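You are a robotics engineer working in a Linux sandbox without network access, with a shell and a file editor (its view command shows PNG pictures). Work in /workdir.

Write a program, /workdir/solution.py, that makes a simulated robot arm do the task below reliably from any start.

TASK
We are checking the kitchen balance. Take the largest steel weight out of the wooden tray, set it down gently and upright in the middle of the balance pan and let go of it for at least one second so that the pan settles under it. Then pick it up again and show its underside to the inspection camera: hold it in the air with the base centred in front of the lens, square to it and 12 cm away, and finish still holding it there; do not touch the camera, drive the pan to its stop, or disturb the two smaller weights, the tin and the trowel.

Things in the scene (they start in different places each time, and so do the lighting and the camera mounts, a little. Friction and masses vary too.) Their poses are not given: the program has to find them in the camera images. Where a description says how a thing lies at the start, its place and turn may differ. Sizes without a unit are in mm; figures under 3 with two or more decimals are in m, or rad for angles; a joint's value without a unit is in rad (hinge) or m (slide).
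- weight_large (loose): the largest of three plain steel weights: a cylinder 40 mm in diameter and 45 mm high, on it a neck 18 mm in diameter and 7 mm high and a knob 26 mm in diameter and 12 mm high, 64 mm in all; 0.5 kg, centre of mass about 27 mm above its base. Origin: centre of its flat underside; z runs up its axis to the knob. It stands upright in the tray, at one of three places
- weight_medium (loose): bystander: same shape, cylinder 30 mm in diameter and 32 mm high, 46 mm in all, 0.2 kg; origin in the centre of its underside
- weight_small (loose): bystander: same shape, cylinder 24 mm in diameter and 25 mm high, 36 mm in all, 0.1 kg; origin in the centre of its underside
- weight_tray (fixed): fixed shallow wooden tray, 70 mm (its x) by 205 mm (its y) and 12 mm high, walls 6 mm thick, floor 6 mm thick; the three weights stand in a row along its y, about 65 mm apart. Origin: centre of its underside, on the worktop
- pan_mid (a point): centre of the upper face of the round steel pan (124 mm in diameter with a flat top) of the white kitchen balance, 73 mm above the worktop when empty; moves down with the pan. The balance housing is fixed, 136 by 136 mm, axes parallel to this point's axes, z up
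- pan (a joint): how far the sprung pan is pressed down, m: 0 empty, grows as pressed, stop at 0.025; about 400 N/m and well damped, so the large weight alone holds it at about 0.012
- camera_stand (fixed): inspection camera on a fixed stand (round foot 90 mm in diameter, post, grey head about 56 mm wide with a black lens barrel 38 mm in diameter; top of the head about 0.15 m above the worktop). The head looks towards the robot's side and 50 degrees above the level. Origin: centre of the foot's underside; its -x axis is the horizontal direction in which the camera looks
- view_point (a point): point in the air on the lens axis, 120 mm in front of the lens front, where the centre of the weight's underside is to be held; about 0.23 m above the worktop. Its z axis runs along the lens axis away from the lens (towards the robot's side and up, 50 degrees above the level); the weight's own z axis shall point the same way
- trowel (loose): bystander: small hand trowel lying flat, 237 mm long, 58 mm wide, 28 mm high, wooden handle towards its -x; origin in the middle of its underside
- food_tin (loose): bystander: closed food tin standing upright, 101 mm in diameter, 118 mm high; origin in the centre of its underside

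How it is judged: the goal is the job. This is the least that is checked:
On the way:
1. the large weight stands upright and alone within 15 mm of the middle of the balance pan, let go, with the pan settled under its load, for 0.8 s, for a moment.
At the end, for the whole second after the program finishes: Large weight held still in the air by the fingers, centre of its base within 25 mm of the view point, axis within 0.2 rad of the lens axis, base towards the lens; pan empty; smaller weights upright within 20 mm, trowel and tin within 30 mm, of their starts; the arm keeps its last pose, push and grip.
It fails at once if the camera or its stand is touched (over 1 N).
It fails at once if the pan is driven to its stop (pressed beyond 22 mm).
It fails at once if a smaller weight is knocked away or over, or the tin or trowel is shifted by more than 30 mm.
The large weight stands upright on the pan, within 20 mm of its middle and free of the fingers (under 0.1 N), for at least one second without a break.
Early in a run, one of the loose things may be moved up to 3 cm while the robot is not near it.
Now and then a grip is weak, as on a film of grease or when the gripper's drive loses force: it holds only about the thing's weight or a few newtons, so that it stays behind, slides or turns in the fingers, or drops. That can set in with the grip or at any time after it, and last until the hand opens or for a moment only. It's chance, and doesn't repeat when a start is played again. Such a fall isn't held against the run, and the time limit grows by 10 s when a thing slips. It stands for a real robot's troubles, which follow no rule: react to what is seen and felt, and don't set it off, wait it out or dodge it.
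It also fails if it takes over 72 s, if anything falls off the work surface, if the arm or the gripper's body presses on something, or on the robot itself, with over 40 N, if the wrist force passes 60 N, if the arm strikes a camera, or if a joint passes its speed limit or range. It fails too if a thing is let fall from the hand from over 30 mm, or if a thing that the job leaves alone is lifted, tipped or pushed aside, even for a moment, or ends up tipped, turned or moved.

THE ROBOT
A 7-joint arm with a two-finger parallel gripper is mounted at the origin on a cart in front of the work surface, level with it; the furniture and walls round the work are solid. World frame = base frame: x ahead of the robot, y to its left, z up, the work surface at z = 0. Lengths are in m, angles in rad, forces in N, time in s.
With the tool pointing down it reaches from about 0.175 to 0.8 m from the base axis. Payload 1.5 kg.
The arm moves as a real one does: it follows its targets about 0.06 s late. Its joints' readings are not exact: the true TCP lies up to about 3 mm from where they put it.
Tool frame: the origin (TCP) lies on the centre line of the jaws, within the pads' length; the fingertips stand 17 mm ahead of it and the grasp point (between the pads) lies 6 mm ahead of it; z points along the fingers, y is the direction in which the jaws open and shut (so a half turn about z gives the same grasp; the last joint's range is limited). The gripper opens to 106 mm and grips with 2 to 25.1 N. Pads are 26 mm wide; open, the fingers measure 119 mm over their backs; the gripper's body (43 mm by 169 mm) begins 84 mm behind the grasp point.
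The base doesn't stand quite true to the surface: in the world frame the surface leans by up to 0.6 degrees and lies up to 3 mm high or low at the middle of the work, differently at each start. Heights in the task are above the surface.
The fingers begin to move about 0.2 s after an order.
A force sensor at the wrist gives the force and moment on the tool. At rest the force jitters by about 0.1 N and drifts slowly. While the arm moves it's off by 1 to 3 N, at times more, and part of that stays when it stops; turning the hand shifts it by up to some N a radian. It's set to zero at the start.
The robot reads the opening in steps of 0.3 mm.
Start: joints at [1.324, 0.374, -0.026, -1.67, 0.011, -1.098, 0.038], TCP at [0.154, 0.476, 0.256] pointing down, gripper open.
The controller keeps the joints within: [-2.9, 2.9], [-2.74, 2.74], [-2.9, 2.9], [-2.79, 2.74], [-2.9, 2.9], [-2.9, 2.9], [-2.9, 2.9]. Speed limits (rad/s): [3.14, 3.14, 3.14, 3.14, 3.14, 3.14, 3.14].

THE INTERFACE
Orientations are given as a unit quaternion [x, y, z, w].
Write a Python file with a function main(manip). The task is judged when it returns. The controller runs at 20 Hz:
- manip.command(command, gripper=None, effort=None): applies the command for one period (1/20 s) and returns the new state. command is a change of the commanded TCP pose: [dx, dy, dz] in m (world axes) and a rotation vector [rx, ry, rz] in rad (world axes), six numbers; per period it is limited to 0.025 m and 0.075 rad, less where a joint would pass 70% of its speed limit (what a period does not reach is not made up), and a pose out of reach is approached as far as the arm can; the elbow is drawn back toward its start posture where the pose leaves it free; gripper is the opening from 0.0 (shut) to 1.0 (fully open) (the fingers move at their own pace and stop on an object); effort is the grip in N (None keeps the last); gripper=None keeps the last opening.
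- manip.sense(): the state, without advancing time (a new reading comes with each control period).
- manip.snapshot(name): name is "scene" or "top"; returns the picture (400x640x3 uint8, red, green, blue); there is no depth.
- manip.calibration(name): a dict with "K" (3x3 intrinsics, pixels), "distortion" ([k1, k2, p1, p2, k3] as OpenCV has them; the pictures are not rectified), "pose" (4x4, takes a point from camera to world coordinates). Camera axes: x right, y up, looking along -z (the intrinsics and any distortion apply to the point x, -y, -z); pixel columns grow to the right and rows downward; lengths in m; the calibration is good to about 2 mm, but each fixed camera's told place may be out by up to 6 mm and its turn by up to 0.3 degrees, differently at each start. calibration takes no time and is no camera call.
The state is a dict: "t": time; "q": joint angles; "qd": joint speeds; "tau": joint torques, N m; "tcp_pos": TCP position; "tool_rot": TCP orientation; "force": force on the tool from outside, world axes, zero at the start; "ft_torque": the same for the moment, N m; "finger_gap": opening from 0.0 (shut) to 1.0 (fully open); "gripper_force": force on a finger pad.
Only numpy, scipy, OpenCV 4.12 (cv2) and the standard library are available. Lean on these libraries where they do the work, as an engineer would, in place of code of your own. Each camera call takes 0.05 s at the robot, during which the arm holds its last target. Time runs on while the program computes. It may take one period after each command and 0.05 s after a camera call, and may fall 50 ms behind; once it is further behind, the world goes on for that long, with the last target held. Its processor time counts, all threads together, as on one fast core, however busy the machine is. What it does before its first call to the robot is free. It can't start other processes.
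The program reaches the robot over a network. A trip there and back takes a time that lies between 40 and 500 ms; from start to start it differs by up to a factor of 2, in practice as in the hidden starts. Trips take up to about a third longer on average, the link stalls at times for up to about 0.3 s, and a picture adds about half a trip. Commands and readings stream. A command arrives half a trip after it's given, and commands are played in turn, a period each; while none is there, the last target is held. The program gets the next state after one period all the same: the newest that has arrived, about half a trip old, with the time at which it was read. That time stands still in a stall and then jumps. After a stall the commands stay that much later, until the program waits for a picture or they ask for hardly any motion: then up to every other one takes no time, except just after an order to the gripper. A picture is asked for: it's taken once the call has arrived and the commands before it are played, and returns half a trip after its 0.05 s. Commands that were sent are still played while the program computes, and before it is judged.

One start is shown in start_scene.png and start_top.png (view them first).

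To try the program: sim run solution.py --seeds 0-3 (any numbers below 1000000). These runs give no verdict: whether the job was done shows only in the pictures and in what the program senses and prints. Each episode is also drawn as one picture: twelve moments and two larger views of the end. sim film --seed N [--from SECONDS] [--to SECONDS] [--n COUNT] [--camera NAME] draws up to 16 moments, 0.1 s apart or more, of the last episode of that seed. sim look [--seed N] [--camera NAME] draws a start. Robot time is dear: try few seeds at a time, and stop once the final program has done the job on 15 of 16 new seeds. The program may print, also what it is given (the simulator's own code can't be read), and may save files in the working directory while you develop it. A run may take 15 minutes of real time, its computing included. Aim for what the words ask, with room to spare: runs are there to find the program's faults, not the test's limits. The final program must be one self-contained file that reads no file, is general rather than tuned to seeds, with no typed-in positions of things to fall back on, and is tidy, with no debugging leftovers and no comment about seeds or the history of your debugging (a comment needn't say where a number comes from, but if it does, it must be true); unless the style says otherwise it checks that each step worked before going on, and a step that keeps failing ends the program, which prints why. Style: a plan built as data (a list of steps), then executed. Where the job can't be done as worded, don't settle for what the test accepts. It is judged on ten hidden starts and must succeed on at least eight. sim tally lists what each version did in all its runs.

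View /workdir/start_scene.png

View /workdir/start_top.png

```bash
cd /workdir; ls -la; sim --help; sim run --help; sim look --help; sim film --help; nproc; python3 -c "import numpy, scipy, cv2; print(numpy.__version__, scipy.__version__, cv2.__version__)"
```

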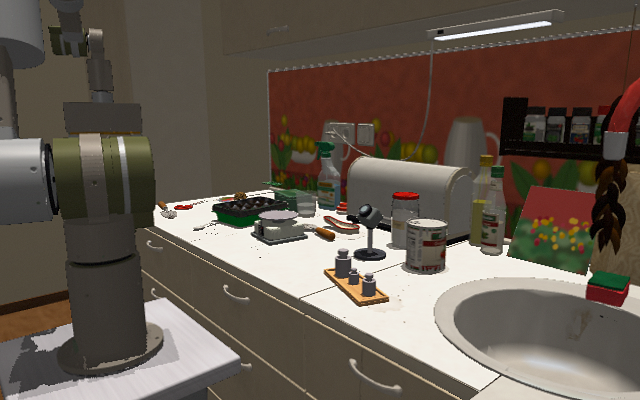

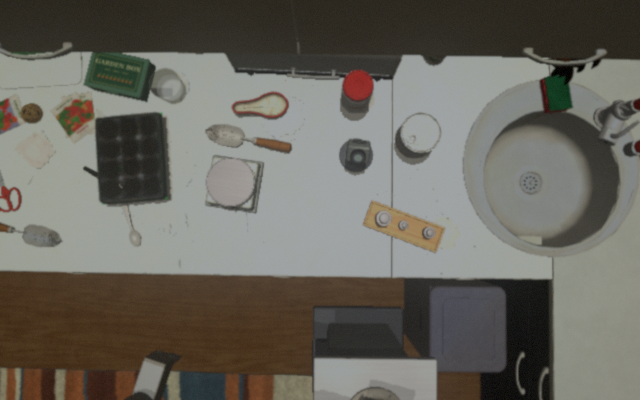

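```text
total 704
drwxr-xr-x  3 agent agent   4096 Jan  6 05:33 .
drwxr-xr-x 23 root  root    4096 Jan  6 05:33 ..
drwxr-xr-x  2 agent agent   4096 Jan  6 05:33 pics
-rw-r--r--  1 agent agent 374300 Jan  1  1970 start_scene.png
-rw-r--r--  1 agent agent 331380 Jan  1  1970 start_top.png
usage: sim [-h] {run,look,film,tally} ...

positional arguments:
  {run,look,film,tally}

options:
  -h, --help            show this help message and exit
usage: sim run [-h] [--seeds SEEDS] [--film] program

positional arguments:
  program

options:
  -h, --help     show this help message and exit
  --seeds SEEDS
  --film
usage: sim look [-h] [--seed SEED] [--camera CAMERA]

options:
  -h, --help       show this help message and exit
  --seed SEED
  --camera CAMERA
usage: sim film [-h] [--seed SEED] [--from START] [--to STOP] [--n N]
                [--camera CAMERA]

options:
  -h, --help       show this help message and exit
  --seed SEED
  --from START
  --to STOP
  --n N
  --camera CAMERA
4
2.3.5 1.16.1 4.12.0
```

```bash
cd /workdir; for s in 0 1 2 3; do sim look --seed $s; done; sim look --seed 0 --camera top; ls -la pics; sim tally; python3 -c "import matplotlib; print('mpl')"; python3 -c "import PIL; print('pil')"
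```

```text
picture: /workdir/pics/look_1.png
picture: /workdir/pics/look_2.png
picture: /workdir/pics/look_3.png
picture: /workdir/pics/look_4.png
picture: /workdir/pics/look_5.png
total 1780
drwxr-xr-x 2 agent agent   4096 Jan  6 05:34 .
drwxr-xr-x 3 agent agent   4096 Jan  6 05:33 ..
-rw-r--r-- 1 agent agent 360115 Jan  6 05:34 look_1.png
-rw-r--r-- 1 agent agent 369647 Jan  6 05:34 look_2.png
-rw-r--r-- 1 agent agent 371459 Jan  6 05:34 look_3.png
-rw-r--r-- 1 agent agent 368941 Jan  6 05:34 look_4.png
-rw-r--r-- 1 agent agent 335564 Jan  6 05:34 look_5.png
no runs yet
pil
Traceback (most recent call last):
  File "<string>", line 1, in <module>
    import matplotlib; print('mpl')
    ^^^^^^^^^^^^^^^^^
ModuleNotFoundError: No module named 'matplotlib'
```

```bash
cd /workdir; for s in 1 2 3; do sim look --seed $s --camera top; done; python3 -c "
import cv2, numpy as np
I=[cv2.imread(f'pics/look_{i}.png') for i in range(1,9)]
print([i.shape for i in I])
cv2.imwrite('a.png',np.vstack([np.hstack([I[i],I[i+4]]) for i in range(4)]))"
```

View /workdir/a.png

```text
picture: /workdir/pics/look_6.png
picture: /workdir/pics/look_7.png
picture: /workdir/pics/look_8.png
[(400, 640, 3), (400, 640, 3), (400, 640, 3), (400, 640, 3), (400, 640, 3), (400, 640, 3), (400, 640, 3), (400, 640, 3)]
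```

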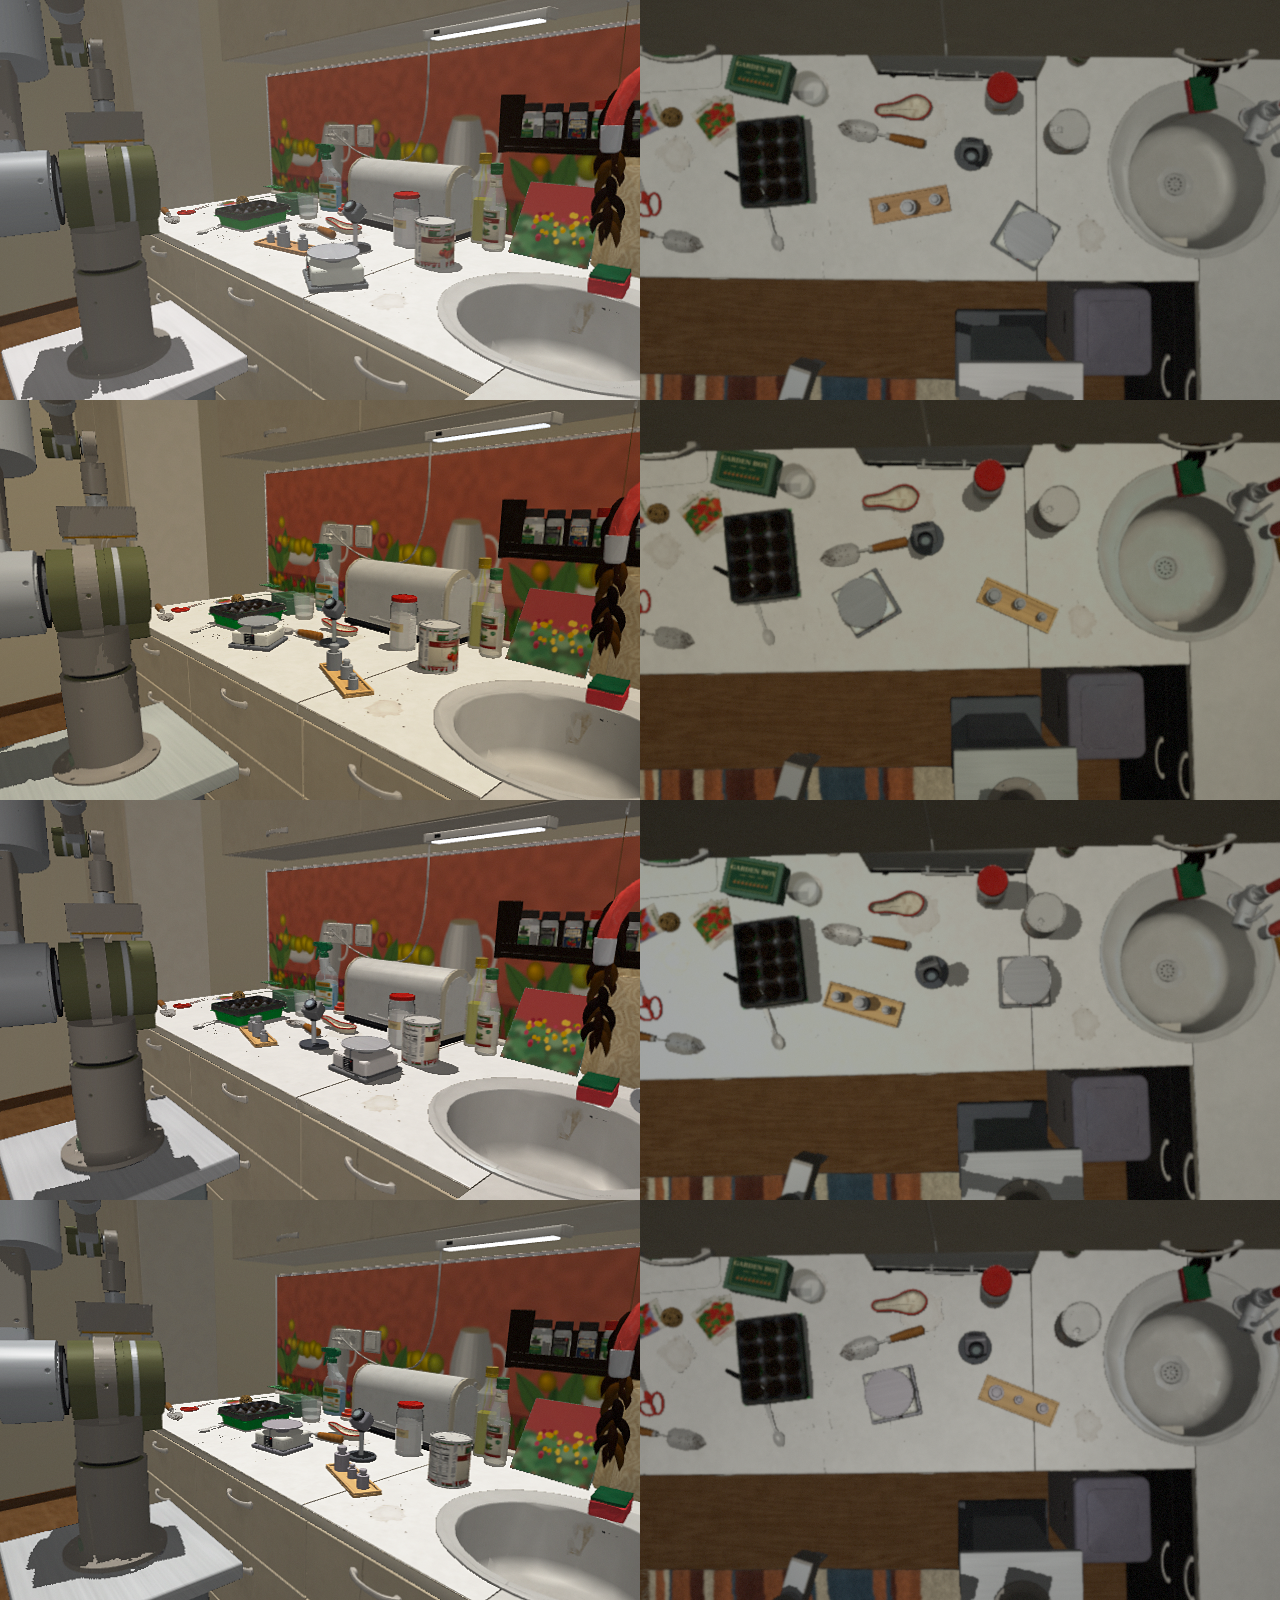

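```bash
cd /workdir; mkdir -p data; cat > probe.py <<'E'
import numpy as np, pickle, time, os
def main(manip):
    s=manip.sense()
    d={'cal':{n:manip.calibration(n) for n in('scene','top')},'s':s,'img':{'scene':[],'top':[]}}
    for k in range(2):
        for n in('scene','top'):
            d['img'][n].append(manip.snapshot(n)); print(n,manip.sense()['t'])
    np.set_printoptions(precision=4,suppress=True)
    print(d['cal'],s)
    pickle.dump(d,open('/workdir/data/p_%d.pkl'%(time.time()*1000),'wb'))
E
time sim run probe.py --seeds 0-3; ls data pics
```

```text
seed 0: ran (1.86 s)
  peaks (forces smoothed over 0.04 s; joint_speed as a share of its limit): {'wrist_N': 0.08, 'joint_speed': 0.0}
  printed:
    scene 0.1167
    top 0.25
    scene 0.3833
    top 0.5333
    {'scene': {'K': array([[446.4103,   0.    , 327.7509],
           [  0.    , 446.4103, 205.4434],
           [  0.    ,   0.    ,   1.    ]]), 'distortion': array([0.0218, 0.    , 0.    , 0.    , 0.    ]), 'pose': array([[ 0.749 ,  0.1571, -0.6437, -0.1895],
           [-0.6616,  0.1251, -0.7394, -0.7669],
           [-0.0356,  0.9796,  0.1976,  0.3898],
           [ 0.    ,  0.    ,  0.    ,  1.    ]])}, 'top': {'K': array([[559.3636,   0.    , 323.496 ],
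           [  0.    , 559.3636, 182.4362],
           [  0.    ,   0.    ,   1.    ]]), 'distortion': array([-0.0424,  0.    ,  0.    ,  0.    ,  0.    ]), 'pose': array([[ 0.0027,  0.9969, -0.078 ,  0.5016],
           [-1.    ,  0.0024, -0.0041,  0.1446],
           [-0.0039,  0.0781,  0.9969,  1.4634],
           [ 0.    ,  0.    ,  0.    ,  1.    ]])}} {'t': 0.0, 'q': array([ 1.3244,  0.3738, -0.0252, -1.6767,  0.0127, -1.0984,  0.0378]), 'qd': array([-0.0022, -0.0006, -0.0024, -0.0005, -0.0009,  0.0009,  0.0003]), 'tau': array([ -0.0147, -26.0234,  -1.6822,   9.1969,  -0.6426,   0.032 ,
             0.015 ]), 'tcp_pos': array([0.1525, 0.4727, 0.253 ]), 'tool_rot': array([ 0.8088,  0.588 , -0.0035,  0.0014]), 'force': array([0., 0., 0.]), 'ft_torque': array([-0.0037, -0.0024, -0.0056]), 'gripper_force': 0.0, 'finger_gap': 1.001434232874127}
seed 1: ran (1.85 s)
  peaks (forces smoothed over 0.04 s; joint_speed as a share of its limit): {'wrist_N': 0.08, 'joint_speed': 0.0}
  printed:
    scene 0.1083
    top 0.25
    scene 0.3917
    top 0.525
    {'scene': {'K': array([[446.4103,   0.    , 327.7509],
           [  0.    , 446.4103, 205.4434],
           [  0.    ,   0.    ,   1.    ]]), 'distortion': array([0.0218, 0.    , 0.    , 0.    , 0.    ]), 'pose': array([[ 0.749 ,  0.1471, -0.646 , -0.1701],
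           [-0.6625,  0.1526, -0.7334, -0.7461],
           [-0.0093,  0.9773,  0.2117,  0.4013],
           [ 0.    ,  0.    ,  0.    ,  1.    ]])}, 'top': {'K': array([[559.3636,   0.    , 323.496 ],
           [  0.    , 559.3636, 182.4362],
           [  0.    ,   0.    ,   1.    ]]), 'distortion': array([-0.0424,  0.    ,  0.    ,  0.    ,  0.    ]), 'pose': array([[-0.0192,  0.9988, -0.0454,  0.5132],
           [-0.9998, -0.0189,  0.0071,  0.1429],
           [ 0.0063,  0.0455,  0.9989,  1.4567],
           [ 0.    ,  0.    ,  0.    ,  1.    ]])}} {'t': 0.0, 'q': array([ 1.3245,  0.3738, -0.0251, -1.6768,  0.0127, -1.0986,  0.0378]), 'qd': array([-0.0026, -0.0002, -0.0015,  0.0002, -0.0007,  0.0011,  0.0005]), 'tau': array([ -0.2207, -25.7686,  -1.7268,   9.2784,  -0.6456,   0.0498,
             0.0147]), 'tcp_pos': array([0.1523, 0.4727, 0.253 ]), 'tool_rot': array([ 0.8088,  0.5881, -0.0036,  0.0015]), 'force': array([0., 0., 0.]), 'ft_torque': array([ 0.0056, -0.0127,  0.0038]), 'gripper_force': 0.0, 'finger_gap': 1.001434232874127}
seed 2: ran (1.86 s)
  peaks (forces smoothed over 0.04 s; joint_speed as a share of its limit): {'wrist_N': 0.08, 'joint_speed': 0.0}
  printed:
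    scene 0.1167
    top 0.2583
    scene 0.4
    top 0.5333
    {'scene': {'K': array([[446.4103,   0.    , 327.7509],
           [  0.    , 446.4103, 205.4434],
           [  0.    ,   0.    ,   1.    ]]), 'distortion': array([0.0218, 0.    , 0.    , 0.    , 0.    ]), 'pose': array([[ 0.7509,  0.1346, -0.6465, -0.1949],
           [-0.6604,  0.154 , -0.735 , -0.7677],
           [ 0.0006,  0.9789,  0.2045,  0.3923],
           [ 0.    ,  0.    ,  0.    ,  1.    ]])}, 'top': {'K': array([[559.3636,   0.    , 323.496 ],
           [  0.    , 559.3636, 182.4362],
           [  0.    ,   0.    ,   1.    ]]), 'distortion': array([-0.0424,  0.    ,  0.    ,  0.    ,  0.    ]), 'pose': array([[-0.0294,  0.9966, -0.0772,  0.4848],
           [-0.9995, -0.0302, -0.0098,  0.1243],
           [-0.0121,  0.0769,  0.997 ,  1.4842],
           [ 0.    ,  0.    ,  0.    ,  1.    ]])}} {'t': 0.0, 'q': array([ 1.3243,  0.3738, -0.0252, -1.6767,  0.0127, -1.0983,  0.0378]), 'qd': array([-0.001 , -0.0002, -0.0014, -0.    ,  0.0001, -0.001 ,  0.0001]), 'tau': array([  0.0347, -26.0762,  -1.6832,   9.1818,  -0.6338,   0.0279,
            -0.0025]), 'tcp_pos': array([0.1525, 0.4727, 0.253 ]), 'tool_rot': array([ 0.8088,  0.588 , -0.0035,  0.0014]), 'force': array([0., 0., 0.]), 'ft_torque': array([ 0.0014,  0.0073, -0.004 ]), 'gripper_force': 0.0, 'finger_gap': 1.001434232874127}
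seed 3: ran (1.89 s)
  peaks (forces smoothed over 0.04 s; joint_speed as a share of its limit): {'wrist_N': 0.08, 'joint_speed': 0.0}
  printed:
    scene 0.1167
    top 0.2667
    scene 0.4083
    top 0.5583
    {'scene': {'K': array([[446.4103,   0.    , 327.7509],
           [  0.    , 446.4103, 205.4434],
           [  0.    ,   0.    ,   1.    ]]), 'distortion': array([0.0218, 0.    , 0.    , 0.    , 0.    ]), 'pose': array([[ 0.7637,  0.1032, -0.6373, -0.1886],
           [-0.6448,  0.1707, -0.745 , -0.7544],
           [ 0.0319,  0.9799,  0.1969,  0.3921],
           [ 0.    ,  0.    ,  0.    ,  1.    ]])}, 'top': {'K': array([[559.3636,   0.    , 323.496 ],
           [  0.    , 559.3636, 182.4362],
           [  0.    ,   0.    ,   1.    ]]), 'distortion': array([-0.0424,  0.    ,  0.    ,  0.    ,  0.    ]), 'pose': array([[-0.0125,  0.9974, -0.0713,  0.488 ],
           [-0.9999, -0.0129, -0.0054,  0.1299],
           [-0.0063,  0.0712,  0.9974,  1.4766],
           [ 0.    ,  0.    ,  0.    ,  1.    ]])}} {'t': 0.0, 'q': array([ 1.3242,  0.3738, -0.0253, -1.6767,  0.0126, -1.0985,  0.0378]), 'qd': array([-0.0012,  0.0001, -0.0015, -0.0005, -0.0002, -0.0013, -0.0003]), 'tau': array([  0.2424, -26.0104,  -1.5408,   9.176 ,  -0.6148,   0.0297,
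             0.0182]), 'tcp_pos': array([0.1526, 0.4726, 0.253 ]), 'tool_rot': array([ 0.8089,  0.5879, -0.0035,  0.0015]), 'force': array([0., 0., 0.]), 'ft_torque': array([-0.0037, -0.0051, -0.0079]), 'gripper_force': 0.0, 'finger_gap': 1.001434232874127}
4 run
data:
p_1799213673936.pkl
p_1799213674205.pkl
p_1799213674236.pkl
p_1799213674472.pkl

pics:
look_1.png
look_2.png
look_3.png
look_4.png
look_5.png
look_6.png
look_7.png
look_8.png

real	0m5.347s
user	0m0.029s
sys	0m0.000s
```

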